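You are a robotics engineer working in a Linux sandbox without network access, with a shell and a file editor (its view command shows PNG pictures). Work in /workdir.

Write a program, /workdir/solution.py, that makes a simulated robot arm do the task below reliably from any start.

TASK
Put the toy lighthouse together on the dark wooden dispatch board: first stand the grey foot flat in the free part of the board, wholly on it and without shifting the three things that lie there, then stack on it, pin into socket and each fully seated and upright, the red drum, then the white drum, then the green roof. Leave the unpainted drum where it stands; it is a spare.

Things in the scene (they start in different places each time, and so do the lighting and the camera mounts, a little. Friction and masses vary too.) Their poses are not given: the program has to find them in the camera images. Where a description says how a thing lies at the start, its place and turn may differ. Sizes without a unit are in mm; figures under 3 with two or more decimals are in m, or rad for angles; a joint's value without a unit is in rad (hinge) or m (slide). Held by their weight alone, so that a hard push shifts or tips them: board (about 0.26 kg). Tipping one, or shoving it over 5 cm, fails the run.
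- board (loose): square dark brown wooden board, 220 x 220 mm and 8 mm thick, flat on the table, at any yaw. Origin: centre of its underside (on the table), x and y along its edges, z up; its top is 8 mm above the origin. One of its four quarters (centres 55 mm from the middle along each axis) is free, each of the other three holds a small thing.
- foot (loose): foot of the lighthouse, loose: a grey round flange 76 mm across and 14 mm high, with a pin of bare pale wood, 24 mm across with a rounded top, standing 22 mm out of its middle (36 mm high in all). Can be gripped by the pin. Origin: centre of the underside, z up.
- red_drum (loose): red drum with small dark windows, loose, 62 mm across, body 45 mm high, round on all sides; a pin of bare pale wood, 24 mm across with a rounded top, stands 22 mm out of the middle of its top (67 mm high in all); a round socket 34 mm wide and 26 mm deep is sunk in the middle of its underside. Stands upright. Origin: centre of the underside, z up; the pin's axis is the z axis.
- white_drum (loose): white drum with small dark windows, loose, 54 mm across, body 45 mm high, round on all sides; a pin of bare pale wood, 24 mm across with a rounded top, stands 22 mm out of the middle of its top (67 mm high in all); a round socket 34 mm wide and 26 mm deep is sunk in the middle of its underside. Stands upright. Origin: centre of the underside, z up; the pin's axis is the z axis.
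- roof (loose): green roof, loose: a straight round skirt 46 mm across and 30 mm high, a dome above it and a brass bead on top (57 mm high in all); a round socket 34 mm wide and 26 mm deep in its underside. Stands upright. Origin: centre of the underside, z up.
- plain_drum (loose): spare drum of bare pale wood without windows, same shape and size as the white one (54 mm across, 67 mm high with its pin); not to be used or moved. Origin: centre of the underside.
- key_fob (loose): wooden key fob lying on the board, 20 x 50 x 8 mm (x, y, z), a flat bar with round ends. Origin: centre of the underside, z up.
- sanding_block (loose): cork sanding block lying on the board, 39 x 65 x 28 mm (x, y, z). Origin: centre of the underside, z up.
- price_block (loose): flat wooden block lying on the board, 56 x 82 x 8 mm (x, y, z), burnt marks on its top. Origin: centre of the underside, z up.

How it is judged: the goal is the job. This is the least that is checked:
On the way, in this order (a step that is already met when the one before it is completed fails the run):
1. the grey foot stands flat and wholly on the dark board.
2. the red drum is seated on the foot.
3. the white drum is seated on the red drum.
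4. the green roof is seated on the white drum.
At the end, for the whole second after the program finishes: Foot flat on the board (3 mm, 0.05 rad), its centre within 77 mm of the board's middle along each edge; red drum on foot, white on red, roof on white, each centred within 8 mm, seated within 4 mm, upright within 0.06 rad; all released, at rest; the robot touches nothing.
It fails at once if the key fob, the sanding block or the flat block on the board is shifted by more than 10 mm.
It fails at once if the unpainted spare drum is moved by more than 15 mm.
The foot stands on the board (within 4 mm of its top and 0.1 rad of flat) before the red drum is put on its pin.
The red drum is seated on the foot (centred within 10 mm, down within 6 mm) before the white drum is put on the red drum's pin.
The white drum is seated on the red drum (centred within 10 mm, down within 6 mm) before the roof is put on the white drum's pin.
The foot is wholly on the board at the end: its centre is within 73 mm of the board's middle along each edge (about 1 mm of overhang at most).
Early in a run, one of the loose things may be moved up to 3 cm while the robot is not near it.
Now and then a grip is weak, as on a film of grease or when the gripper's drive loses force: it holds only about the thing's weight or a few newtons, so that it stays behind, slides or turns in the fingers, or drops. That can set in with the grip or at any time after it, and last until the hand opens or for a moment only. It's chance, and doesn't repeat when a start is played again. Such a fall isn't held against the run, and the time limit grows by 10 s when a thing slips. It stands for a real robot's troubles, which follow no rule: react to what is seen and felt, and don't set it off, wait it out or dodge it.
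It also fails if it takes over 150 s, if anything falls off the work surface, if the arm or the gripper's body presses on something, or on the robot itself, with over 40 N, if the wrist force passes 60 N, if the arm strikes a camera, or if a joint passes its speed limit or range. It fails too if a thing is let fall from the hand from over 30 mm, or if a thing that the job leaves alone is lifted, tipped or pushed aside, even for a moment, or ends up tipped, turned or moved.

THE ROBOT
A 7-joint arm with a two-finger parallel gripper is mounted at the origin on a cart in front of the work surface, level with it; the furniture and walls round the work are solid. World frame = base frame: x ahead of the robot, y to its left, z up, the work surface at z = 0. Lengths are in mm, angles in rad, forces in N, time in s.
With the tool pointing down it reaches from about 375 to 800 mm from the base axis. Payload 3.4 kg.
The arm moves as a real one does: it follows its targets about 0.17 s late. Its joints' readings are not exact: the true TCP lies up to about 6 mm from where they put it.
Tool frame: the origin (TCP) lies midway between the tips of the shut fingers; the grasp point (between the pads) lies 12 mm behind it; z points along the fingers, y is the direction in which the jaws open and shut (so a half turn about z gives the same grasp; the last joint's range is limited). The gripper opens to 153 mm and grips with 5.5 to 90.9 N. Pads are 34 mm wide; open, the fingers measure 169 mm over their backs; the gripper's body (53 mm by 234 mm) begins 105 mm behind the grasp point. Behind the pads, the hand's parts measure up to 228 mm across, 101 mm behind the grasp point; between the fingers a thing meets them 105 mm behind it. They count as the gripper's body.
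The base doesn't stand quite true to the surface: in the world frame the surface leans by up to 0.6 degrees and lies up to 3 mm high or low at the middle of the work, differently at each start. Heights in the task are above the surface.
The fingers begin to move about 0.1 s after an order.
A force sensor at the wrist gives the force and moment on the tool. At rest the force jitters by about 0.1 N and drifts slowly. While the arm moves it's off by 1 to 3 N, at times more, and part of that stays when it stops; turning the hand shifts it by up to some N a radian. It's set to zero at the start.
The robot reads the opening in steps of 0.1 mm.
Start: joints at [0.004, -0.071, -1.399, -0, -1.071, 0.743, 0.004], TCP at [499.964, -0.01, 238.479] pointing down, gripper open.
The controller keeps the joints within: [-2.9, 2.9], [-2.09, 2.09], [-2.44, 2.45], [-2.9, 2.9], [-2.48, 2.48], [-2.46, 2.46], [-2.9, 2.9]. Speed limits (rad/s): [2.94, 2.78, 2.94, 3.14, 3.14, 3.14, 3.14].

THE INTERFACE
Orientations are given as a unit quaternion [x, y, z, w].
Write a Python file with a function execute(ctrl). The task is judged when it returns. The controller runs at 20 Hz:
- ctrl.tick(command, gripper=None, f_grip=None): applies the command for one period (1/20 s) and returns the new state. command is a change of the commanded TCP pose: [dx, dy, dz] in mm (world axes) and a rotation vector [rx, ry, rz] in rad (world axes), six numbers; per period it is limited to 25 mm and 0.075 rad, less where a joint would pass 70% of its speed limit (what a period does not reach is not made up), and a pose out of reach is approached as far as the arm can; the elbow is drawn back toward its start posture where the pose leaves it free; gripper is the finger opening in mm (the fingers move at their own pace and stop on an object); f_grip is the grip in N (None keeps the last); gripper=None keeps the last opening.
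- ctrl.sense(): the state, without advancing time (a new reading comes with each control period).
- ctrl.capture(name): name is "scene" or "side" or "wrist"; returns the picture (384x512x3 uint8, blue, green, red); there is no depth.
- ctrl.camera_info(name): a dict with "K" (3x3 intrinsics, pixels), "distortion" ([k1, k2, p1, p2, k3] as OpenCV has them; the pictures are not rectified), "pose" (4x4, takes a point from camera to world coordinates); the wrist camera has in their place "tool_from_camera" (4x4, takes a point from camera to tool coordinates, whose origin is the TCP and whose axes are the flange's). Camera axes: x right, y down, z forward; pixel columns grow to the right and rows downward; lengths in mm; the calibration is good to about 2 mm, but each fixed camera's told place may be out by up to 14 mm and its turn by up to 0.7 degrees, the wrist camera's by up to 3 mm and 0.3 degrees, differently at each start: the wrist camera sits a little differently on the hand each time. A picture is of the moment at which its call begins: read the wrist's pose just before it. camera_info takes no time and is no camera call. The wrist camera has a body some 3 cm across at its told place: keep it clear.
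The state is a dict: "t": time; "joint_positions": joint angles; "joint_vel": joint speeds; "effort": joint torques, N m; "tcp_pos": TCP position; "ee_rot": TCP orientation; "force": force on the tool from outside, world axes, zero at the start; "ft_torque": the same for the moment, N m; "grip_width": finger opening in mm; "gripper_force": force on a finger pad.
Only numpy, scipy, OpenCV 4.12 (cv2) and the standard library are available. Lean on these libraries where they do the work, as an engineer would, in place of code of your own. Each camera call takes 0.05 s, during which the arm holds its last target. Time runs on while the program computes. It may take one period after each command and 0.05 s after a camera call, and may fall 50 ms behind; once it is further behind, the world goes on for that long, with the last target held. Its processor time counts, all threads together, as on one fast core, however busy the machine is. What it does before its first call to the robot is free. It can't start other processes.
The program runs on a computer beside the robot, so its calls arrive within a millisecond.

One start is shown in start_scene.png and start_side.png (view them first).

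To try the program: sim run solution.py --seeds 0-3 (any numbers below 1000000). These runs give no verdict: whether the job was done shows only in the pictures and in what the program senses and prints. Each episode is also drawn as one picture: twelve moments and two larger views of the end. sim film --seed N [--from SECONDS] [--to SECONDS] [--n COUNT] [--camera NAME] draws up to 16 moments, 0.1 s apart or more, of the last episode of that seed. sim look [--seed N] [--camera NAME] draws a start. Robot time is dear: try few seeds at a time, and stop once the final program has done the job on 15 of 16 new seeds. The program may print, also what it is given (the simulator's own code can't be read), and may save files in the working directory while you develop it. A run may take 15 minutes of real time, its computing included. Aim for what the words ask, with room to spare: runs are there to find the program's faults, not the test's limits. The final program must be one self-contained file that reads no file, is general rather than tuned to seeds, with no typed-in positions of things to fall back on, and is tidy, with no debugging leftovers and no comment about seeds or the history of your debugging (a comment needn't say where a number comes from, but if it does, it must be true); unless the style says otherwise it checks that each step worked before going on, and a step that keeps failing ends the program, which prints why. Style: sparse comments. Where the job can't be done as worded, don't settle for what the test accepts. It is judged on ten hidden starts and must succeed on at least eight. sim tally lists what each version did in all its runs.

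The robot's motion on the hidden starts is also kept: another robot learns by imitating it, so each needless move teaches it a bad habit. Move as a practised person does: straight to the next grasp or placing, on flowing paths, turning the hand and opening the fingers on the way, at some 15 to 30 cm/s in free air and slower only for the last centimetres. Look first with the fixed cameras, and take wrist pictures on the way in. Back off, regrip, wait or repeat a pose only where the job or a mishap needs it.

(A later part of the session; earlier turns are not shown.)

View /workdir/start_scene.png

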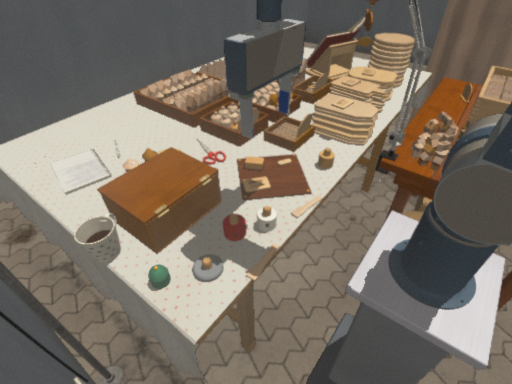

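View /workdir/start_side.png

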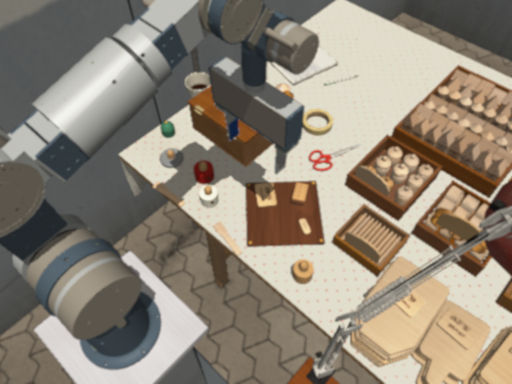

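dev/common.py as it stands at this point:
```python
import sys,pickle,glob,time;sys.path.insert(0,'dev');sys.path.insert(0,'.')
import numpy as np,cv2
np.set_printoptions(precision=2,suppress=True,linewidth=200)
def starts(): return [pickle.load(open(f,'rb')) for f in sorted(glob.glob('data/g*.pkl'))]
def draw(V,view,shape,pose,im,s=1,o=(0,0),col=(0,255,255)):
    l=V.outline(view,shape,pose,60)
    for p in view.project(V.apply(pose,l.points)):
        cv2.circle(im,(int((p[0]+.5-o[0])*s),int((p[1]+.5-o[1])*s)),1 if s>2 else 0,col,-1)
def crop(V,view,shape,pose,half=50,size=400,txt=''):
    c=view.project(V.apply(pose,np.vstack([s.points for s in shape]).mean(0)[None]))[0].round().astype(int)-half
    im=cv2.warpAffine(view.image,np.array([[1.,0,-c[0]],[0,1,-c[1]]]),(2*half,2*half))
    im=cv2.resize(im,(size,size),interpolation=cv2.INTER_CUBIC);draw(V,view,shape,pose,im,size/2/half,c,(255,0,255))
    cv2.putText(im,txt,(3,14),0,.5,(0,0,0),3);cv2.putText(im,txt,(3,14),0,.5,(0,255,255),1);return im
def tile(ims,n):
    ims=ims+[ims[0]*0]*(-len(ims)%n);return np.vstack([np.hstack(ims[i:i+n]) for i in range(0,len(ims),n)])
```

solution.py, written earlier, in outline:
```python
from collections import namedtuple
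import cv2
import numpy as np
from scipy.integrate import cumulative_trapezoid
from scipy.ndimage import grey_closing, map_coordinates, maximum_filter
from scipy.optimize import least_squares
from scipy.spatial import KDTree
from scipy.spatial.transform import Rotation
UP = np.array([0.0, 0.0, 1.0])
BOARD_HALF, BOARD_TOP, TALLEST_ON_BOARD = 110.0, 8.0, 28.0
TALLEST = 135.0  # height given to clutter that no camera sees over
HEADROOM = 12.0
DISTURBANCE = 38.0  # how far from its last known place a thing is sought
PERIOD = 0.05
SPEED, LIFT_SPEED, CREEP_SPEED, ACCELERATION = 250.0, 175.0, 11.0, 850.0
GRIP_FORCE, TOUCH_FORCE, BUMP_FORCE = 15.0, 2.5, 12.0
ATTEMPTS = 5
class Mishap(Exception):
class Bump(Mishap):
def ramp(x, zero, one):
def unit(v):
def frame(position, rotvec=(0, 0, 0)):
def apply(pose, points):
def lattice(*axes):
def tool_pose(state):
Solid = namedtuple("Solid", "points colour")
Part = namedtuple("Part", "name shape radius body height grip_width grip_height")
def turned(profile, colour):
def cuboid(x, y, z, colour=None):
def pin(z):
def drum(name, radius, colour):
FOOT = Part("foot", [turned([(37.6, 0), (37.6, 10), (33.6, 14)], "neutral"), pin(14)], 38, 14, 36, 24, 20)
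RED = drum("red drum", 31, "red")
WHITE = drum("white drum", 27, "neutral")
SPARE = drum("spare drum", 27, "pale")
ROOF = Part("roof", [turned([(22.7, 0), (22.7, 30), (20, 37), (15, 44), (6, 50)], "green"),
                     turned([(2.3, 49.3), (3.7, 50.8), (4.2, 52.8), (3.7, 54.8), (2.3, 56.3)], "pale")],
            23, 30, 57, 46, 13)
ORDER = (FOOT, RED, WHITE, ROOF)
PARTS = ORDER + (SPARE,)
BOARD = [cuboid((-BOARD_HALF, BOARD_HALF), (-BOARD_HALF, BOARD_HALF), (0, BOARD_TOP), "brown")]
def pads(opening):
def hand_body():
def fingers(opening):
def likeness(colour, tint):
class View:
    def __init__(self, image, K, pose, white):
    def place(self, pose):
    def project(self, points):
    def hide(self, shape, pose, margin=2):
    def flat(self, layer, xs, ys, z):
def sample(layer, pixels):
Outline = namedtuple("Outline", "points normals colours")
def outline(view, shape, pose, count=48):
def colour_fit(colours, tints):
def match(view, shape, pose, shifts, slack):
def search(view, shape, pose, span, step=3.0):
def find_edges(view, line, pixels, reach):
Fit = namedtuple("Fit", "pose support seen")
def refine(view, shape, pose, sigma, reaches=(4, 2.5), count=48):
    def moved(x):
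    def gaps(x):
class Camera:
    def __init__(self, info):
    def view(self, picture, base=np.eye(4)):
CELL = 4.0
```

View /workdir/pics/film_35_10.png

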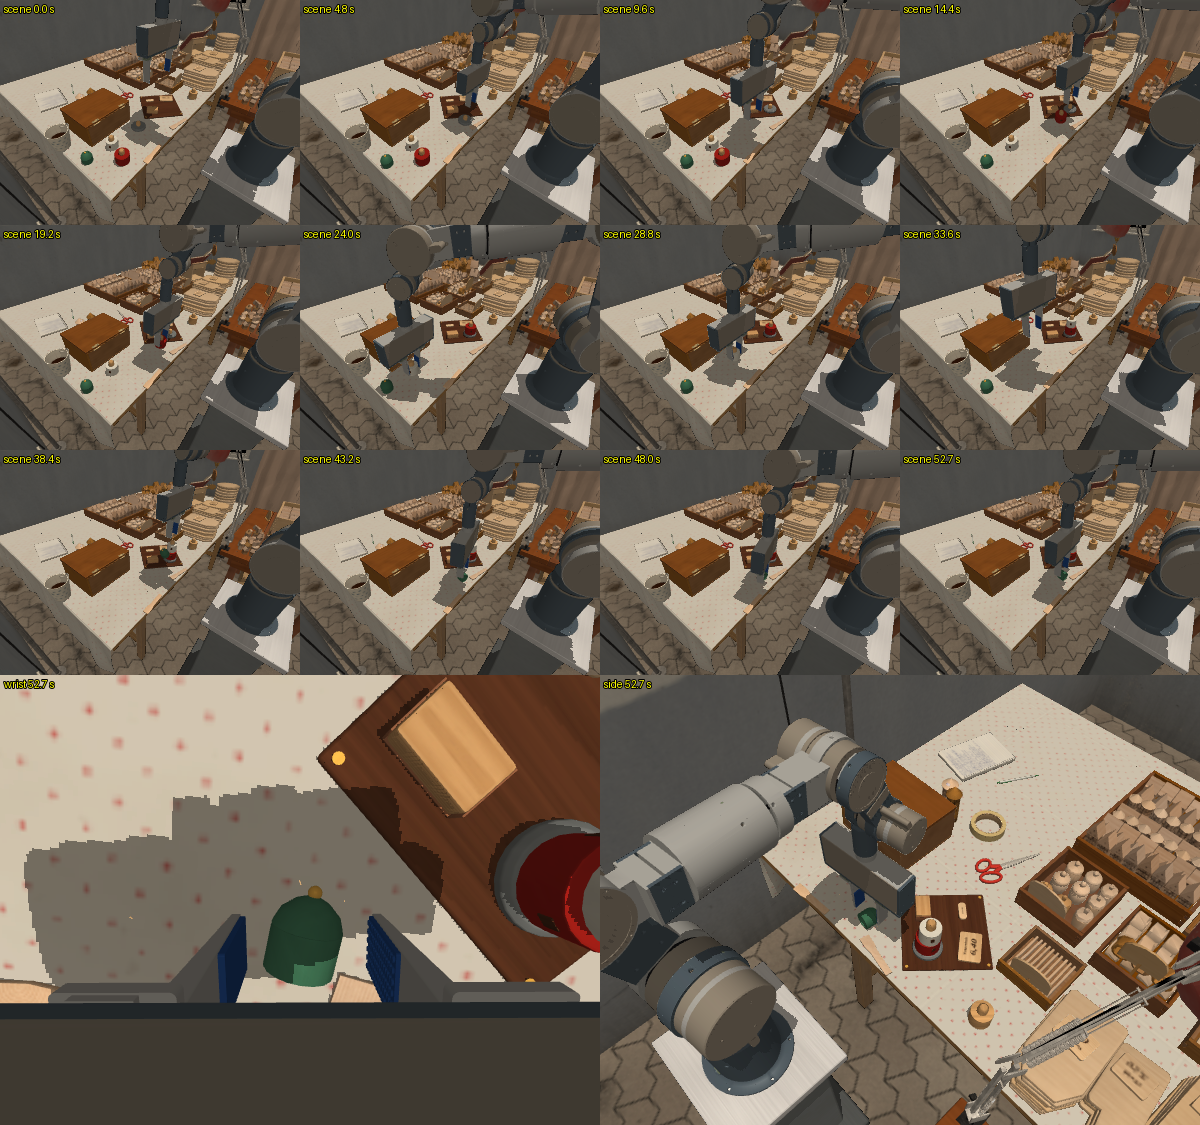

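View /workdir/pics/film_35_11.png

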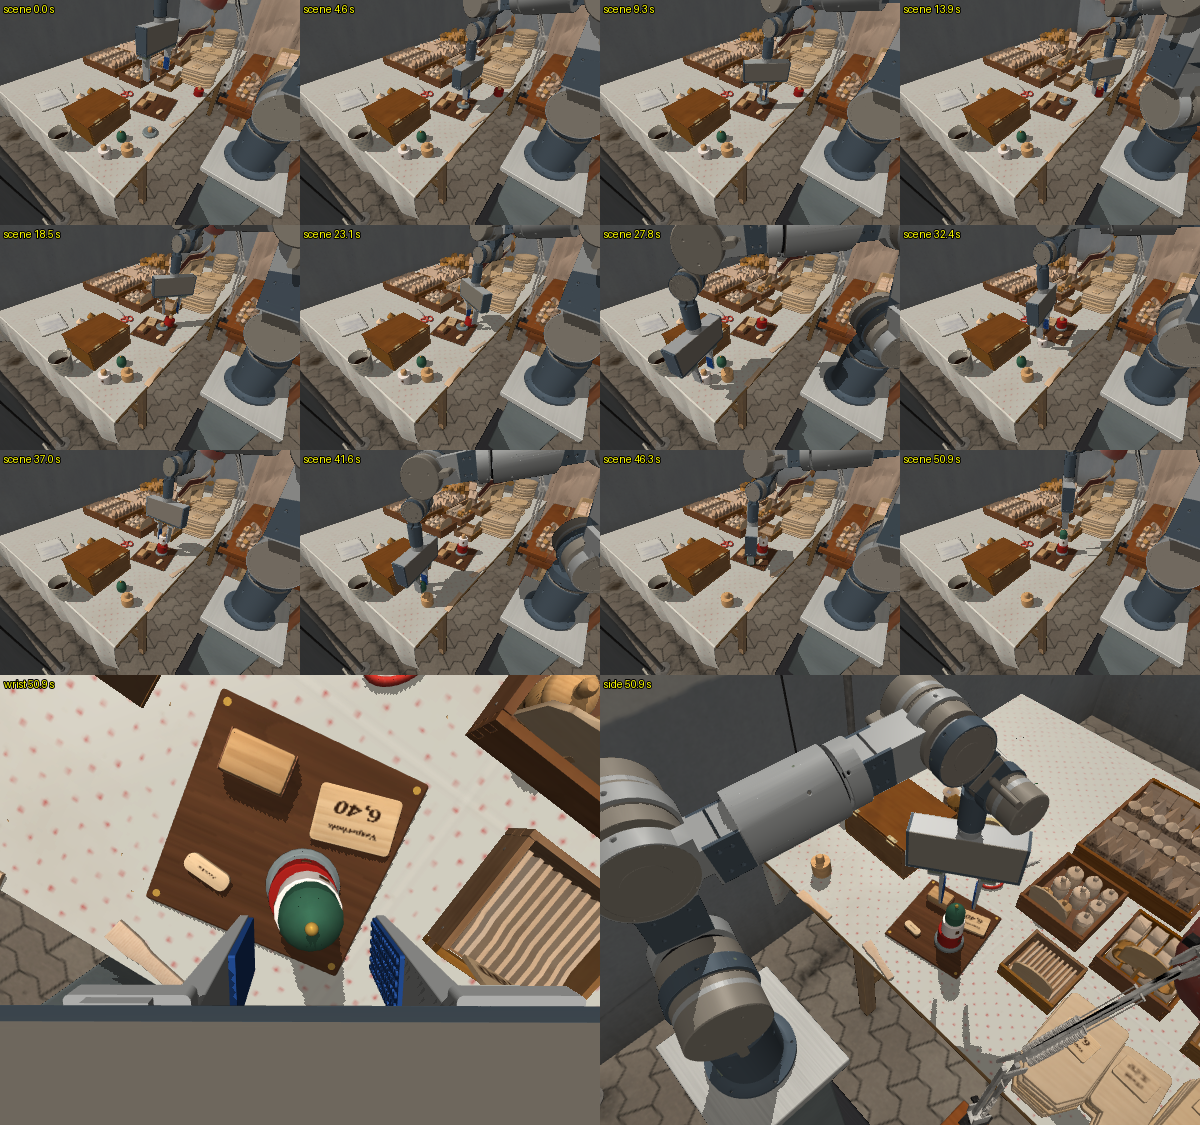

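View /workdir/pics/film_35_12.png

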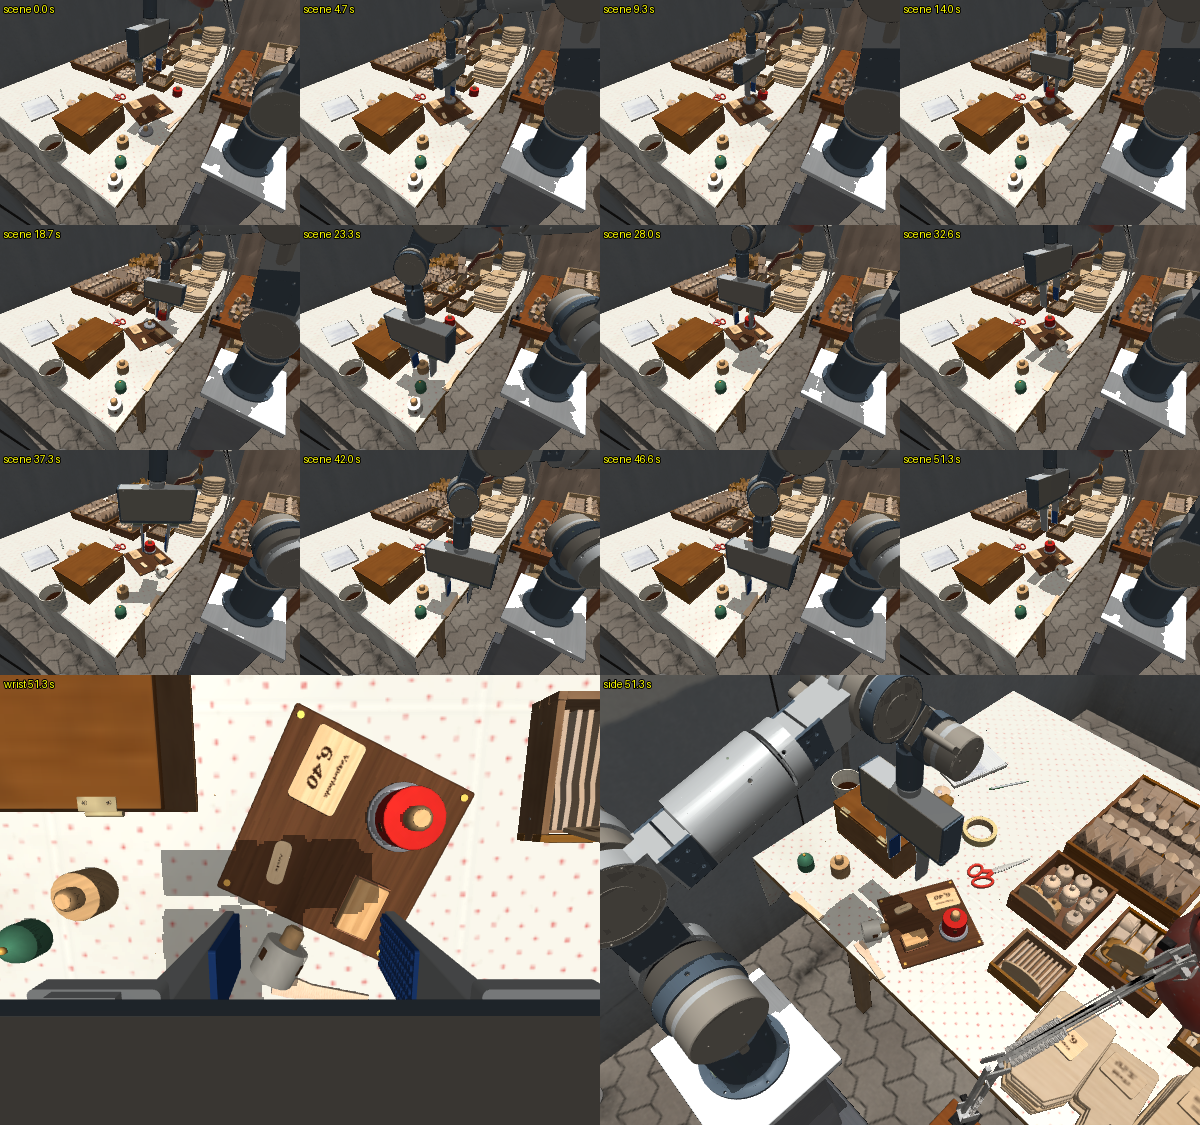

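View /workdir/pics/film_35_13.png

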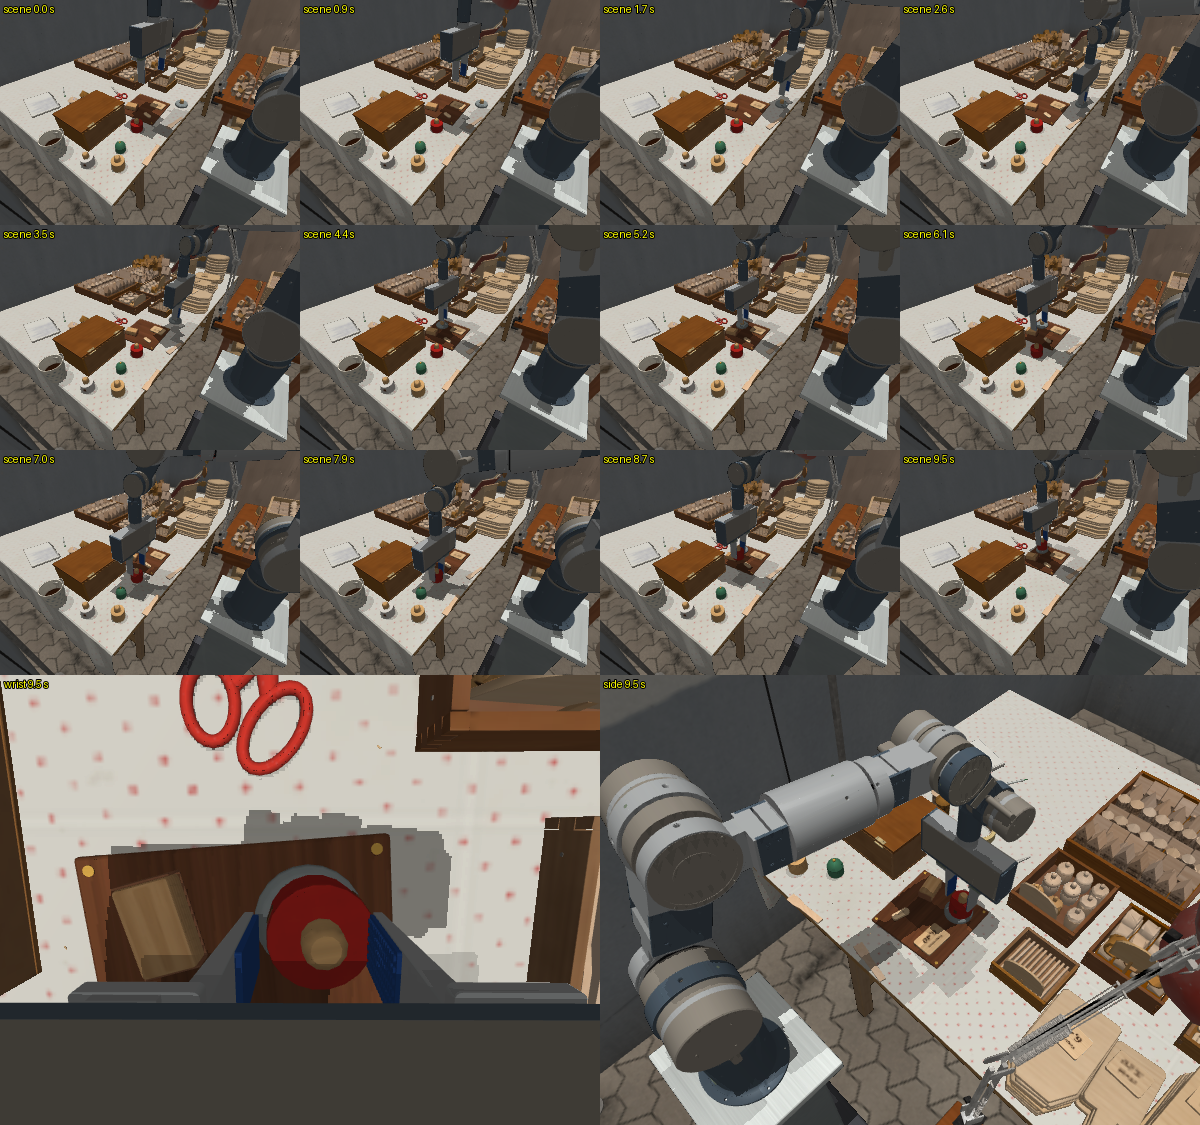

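```bash
cd /workdir; python3 dev/ana.py 1934 23 38 | grep -v '^$' | cut -c1-130; cat > dev/t_tilt.py <<'E'
from common import *
import solution as V
res={}
for fn in sorted(glob.glob('data/r*.pkl'))[2:10]:
    L=pickle.load(open(fn,'rb'));cam=V.Camera(L['info']['wrist'])
    for i,name,p0,(p,sup,seen),vp in L['f']:
        n,st,im=L['p'][i]
        if n!='wrist' or name in('pads','board'): continue
        T=V.tool_pose(st);Ti=np.linalg.inv(T);g=Ti@p;part=[q for q in V.PARTS if q.name==name][0]
        v=cam.view(im);v.place(Ti@vp);v.hide([V.hand_body()]+V.fingers(st['grip_width']),np.eye(4))
        held=st['gripper_force']>5 and np.hypot(*g[:2,3])<6 and g[2,3]<30
        if not held and (np.hypot(*g[:2,3])>80 or st['gripper_force']>5): continue
        f=V.refine(v,part.shape,g,(2,1,2,0,.06,0) if held else (3,3,4,.06,.06,0))
        res.setdefault((name,held),[]).append((f.pose[0,2],f.pose[1,2],*(f.pose[:3,3]-g[:3,3]),sup,f.support))
for k,r in res.items(): r=np.array(r);print(k,len(r),'mean',r.mean(0),'sd',r.std(0),'max',abs(r).max(0)[:3],'minsup',r.min(0)[-2:])
E
python3 dev/t_tilt.py
```

View /workdir/pics/z.png

```text
23.05 red drum   tcp [ 494. -158.   34.] world [ 494.9 -157.9   14.9] tool [-0.7 -0.5 19.3] sup 0.68 seen 0.69
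23.45 red drum   tcp [ 492. -157.   42.] world [ 492.1 -157.2   21.9] tool [-0.5 -0.5 19.7] sup 0.68 seen 0.69
23.45 foot       tcp [ 492. -157.   42.] world [ 518.5 -100.6    0.8] tool [-62.9   1.5  40.7] sup 0.97 seen 0.93
23.85 red drum   tcp [ 507. -129.   78.] world [ 508.1 -129.1   58.7] tool [-0.7 -0.5 19.4] sup 0.68 seen 0.69
23.85 foot       tcp [ 507. -129.   78.] world [519.  -99.1   0.8] tool [-31.9   5.8  77.2] sup 0.53 seen 0.65
24.80 red drum   tcp [ 518. -101.   39.] world [519.9 -97.3  15.6] tool [-4.3  0.7 23.4] sup 0.97 seen 0.91
26.80 white drum tcp [503. 209. 119.] world [495.8 371.8 -21.3] tool [-67.4 147.7 141. ] sup 0.50 seen 1.00
27.20 white drum tcp [500. 305. 113.] world [492.4 369.3 -34. ] tool [-11.8  63.  147. ] sup 0.47 seen 0.82
27.60 white drum tcp [495. 365.  64.] world [497.7 363.6 -13.5] tool [-2.1 -2.2 77.3] sup 0.65 seen 1.00
28.00 white drum tcp [494. 366.  46.] world [498.4 363.6 -10.4] tool [-3.5 -3.7 56.5] sup 0.70 seen 1.00
28.40 white drum tcp [500. 364.  59.] world [498.1 363.8 -11.6] tool [ 1.9  0.2 70.7] sup 0.74 seen 1.00
29.15 white drum tcp [499. 364.   8.] world [498.4 364.2  -9.5] tool [ 0.3  0.2 17.3] sup 0.76 seen 0.70
29.55 white drum tcp [496. 362.  14.] world [495.8 362.1  -2.9] tool [ 0.2  0.2 17.1] sup 0.79 seen 0.70
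29.95 white drum tcp [502. 312.  84.] world [502.3 312.3  67.3] tool [ 0.2  0.2 17.2] sup 0.81 seen 0.70
30.35 white drum tcp [508. 212. 126.] world [507.8 212.6 108.8] tool [ 0.2  0.2 17.1] sup 0.87 seen 0.70
30.75 white drum tcp [511. 112. 125.] world [505.5 111.3 118.1] tool [6.  0.6 7.2] sup 0.00 seen 0.45
30.75 red drum   tcp [511. 112. 125.] world [ 519.  -106.4   15.6] tool [  36.4 -215.5  109.6] sup 0.89 seen 0.48
31.30 white drum tcp [514.  26. 124.] world [496.5  26.6   1. ] tool [ 17.5   3.7 123.1] sup 0.18 seen 1.00
31.80 white drum tcp [515.  35. 120.] world [515.9  86.9 -14.2] tool [-11.2  50.4 134.3] sup 0.65 seen 0.79
32.20 white drum tcp [516.  81.  83.] world [516.4  84.5 -12.5] tool [-1.8  3.  95. ] sup 0.68 seen 1.00
32.60 white drum tcp [518.  84.  73.] world [516.8  83.7 -11. ] tool [ 0.9  0.1 83.9] sup 0.72 seen 1.00
33.00 white drum tcp [518.  83.  71.] world [517.1  83.3 -11. ] tool [ 0.6  0.4 82.2] sup 0.69 seen 1.00
33.40 white drum tcp [518.  83.  70.] world [517.8  83.  -10. ] tool [-0.2  0.2 79.7] sup 0.73 seen 1.00
33.80 white drum tcp [518.  82.  69.] world [518.3  82.8 -10.1] tool [-0.7 -0.3 78.8] sup 0.74 seen 1.00
34.20 white drum tcp [518.  82.  68.] world [519.   82.7  -9.8] tool [-1.  -0.5 77.4] sup 0.74 seen 1.00
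34.60 white drum tcp [520.  82.  65.] world [519.5  82.6 -10.5] tool [-0.7  0.6 75.5] sup 0.73 seen 1.00
35.40 white drum tcp [520.  83.   9.] world [520.3  83.   -8.3] tool [-0.3 -0.2 17.4] sup 0.87 seen 0.70
35.80 white drum tcp [517.  82.  16.] world [517.2  82.4  -1.2] tool [-0.3 -0.1 17.2] sup 0.87 seen 0.70
36.20 white drum tcp [521.  29.  85.] world [521.4  29.8  68.3] tool [-0.5 -0.2 16.8] sup 0.96 seen 0.70
36.60 white drum tcp [521. -70. 125.] world [521.7 -69.2 109.1] tool [-0.9 -0.1 16. ] sup 0.93 seen 0.70
37.90 white drum tcp [ 519. -108.   76.] world [ 520.2 -106.8   61. ] tool [-1.1 -0.8 14.9] sup 0.98 seen 0.86
('foot', False) 22 mean [-0.    0.   -0.53 -0.03 -2.06  0.99  0.99] sd [0.01 0.01 0.23 0.33 0.69 0.01 0.02] max [0.02 0.03 0.96] minsup [0.95 0.92]
('foot', np.True_) 41 mean [-0.01  0.   -0.52  0.06 -1.89  0.97  0.98] sd [0.02 0.   0.13 0.04 0.96 0.04 0.04] max [0.06 0.   0.68] minsup [0.87 0.79]
('red drum', False) 24 mean [-0.01  0.    0.07 -0.04 -0.36  0.97  0.98] sd [0.01 0.01 0.11 0.27 0.46 0.02 0.02] max [0.01 0.01 0.33] minsup [0.91 0.94]
('red drum', np.True_) 44 mean [-0.    0.   -0.01  0.   -0.01  0.99  0.98] sd [0.01 0.   0.07 0.02 0.47 0.02 0.02] max [0.01 0.   0.15] minsup [0.94 0.94]
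('white drum', False) 24 mean [-0.   -0.    0.02  0.02 -0.11  0.8   0.81] sd [0.01 0.01 0.19 0.27 0.42 0.13 0.13] max [0.01 0.02 0.54] minsup [0.57 0.58]
('white drum', np.True_) 44 mean [ 0.    0.   -0.12 -0.    0.07  0.93  0.94] sd [0.01 0.   0.2  0.02 0.4  0.07 0.07] max [0.02 0.   1.  ] minsup [0.74 0.74]
('roof', False) 30 mean [-0.02 -0.    0.16  0.07 -1.16  0.93  0.97] sd [0.02 0.02 0.48 0.42 0.54 0.08 0.06] max [0.14 0.1  2.57] minsup [0.65 0.75]
('roof', np.True_) 45 mean [-0.02  0.   -0.05  0.04 -1.58  0.84  0.97] sd [0.   0.   0.33 0.04 0.87 0.05 0.06] max [0.03 0.   0.91] minsup [0.72 0.78]
```

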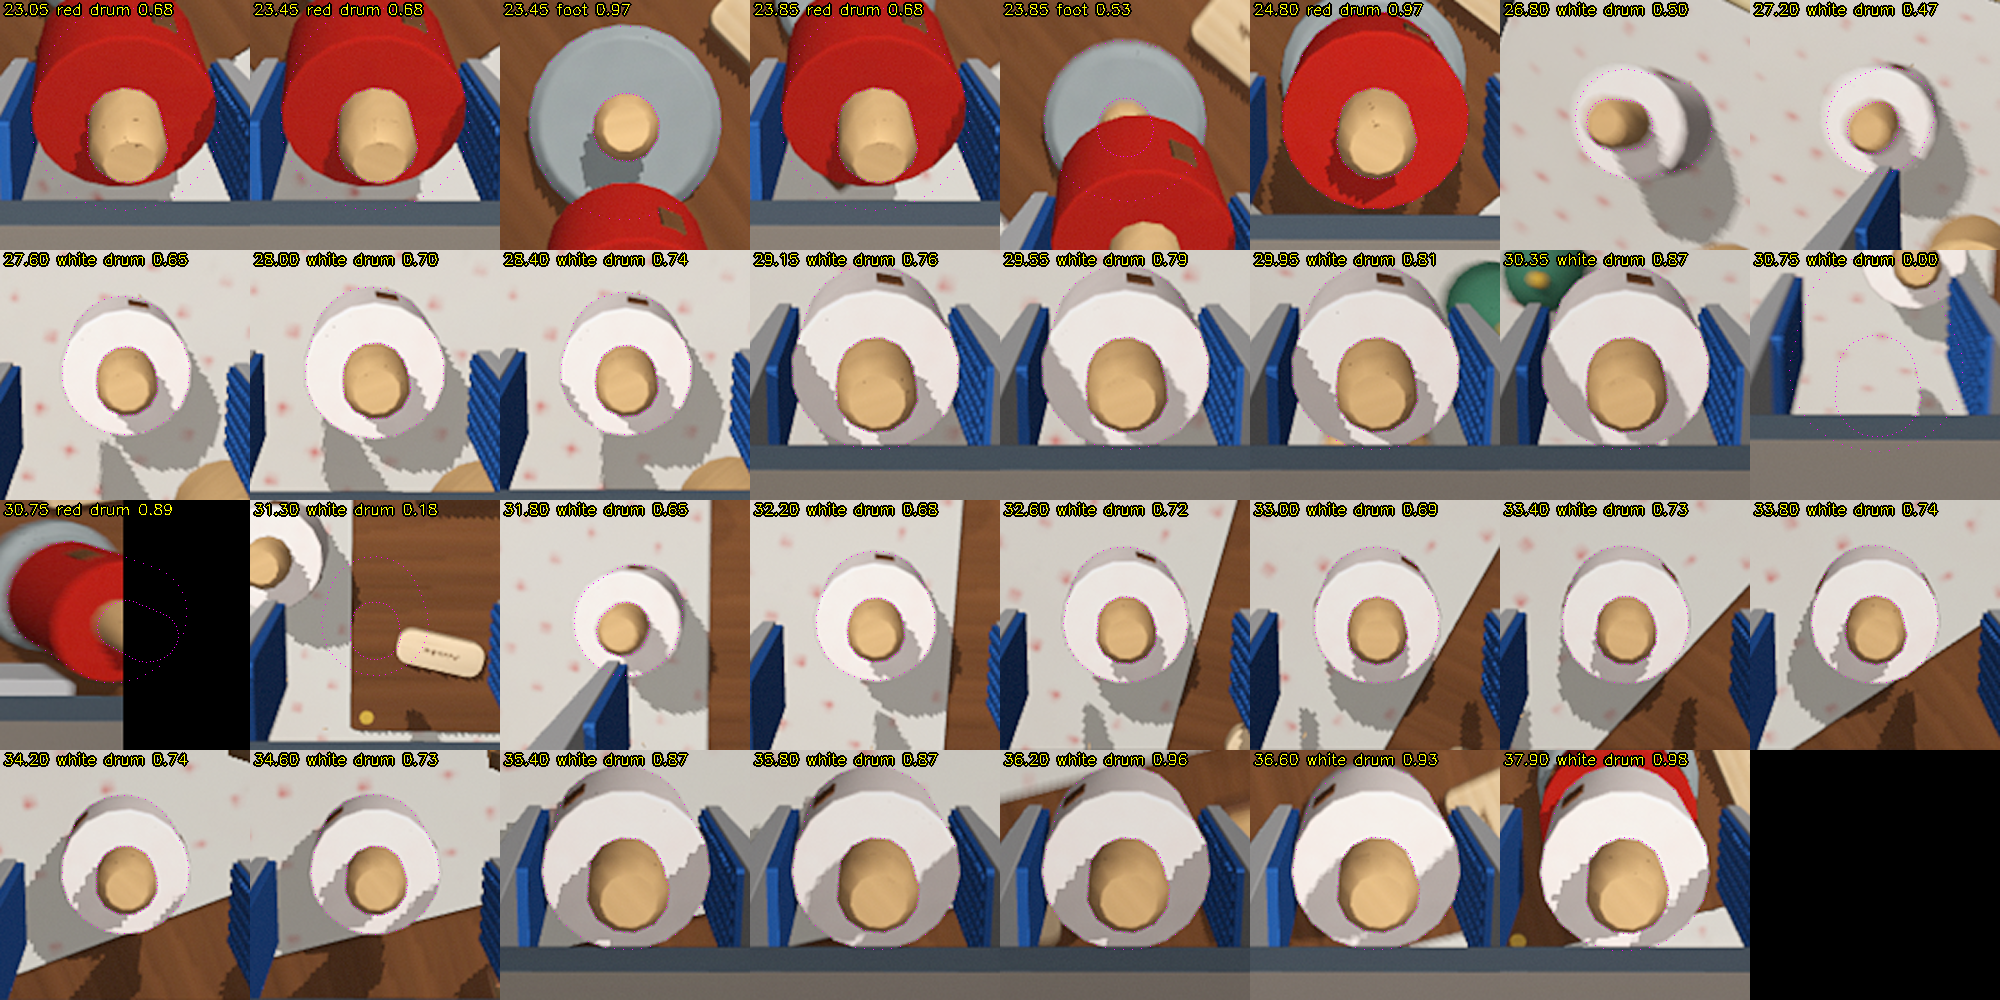

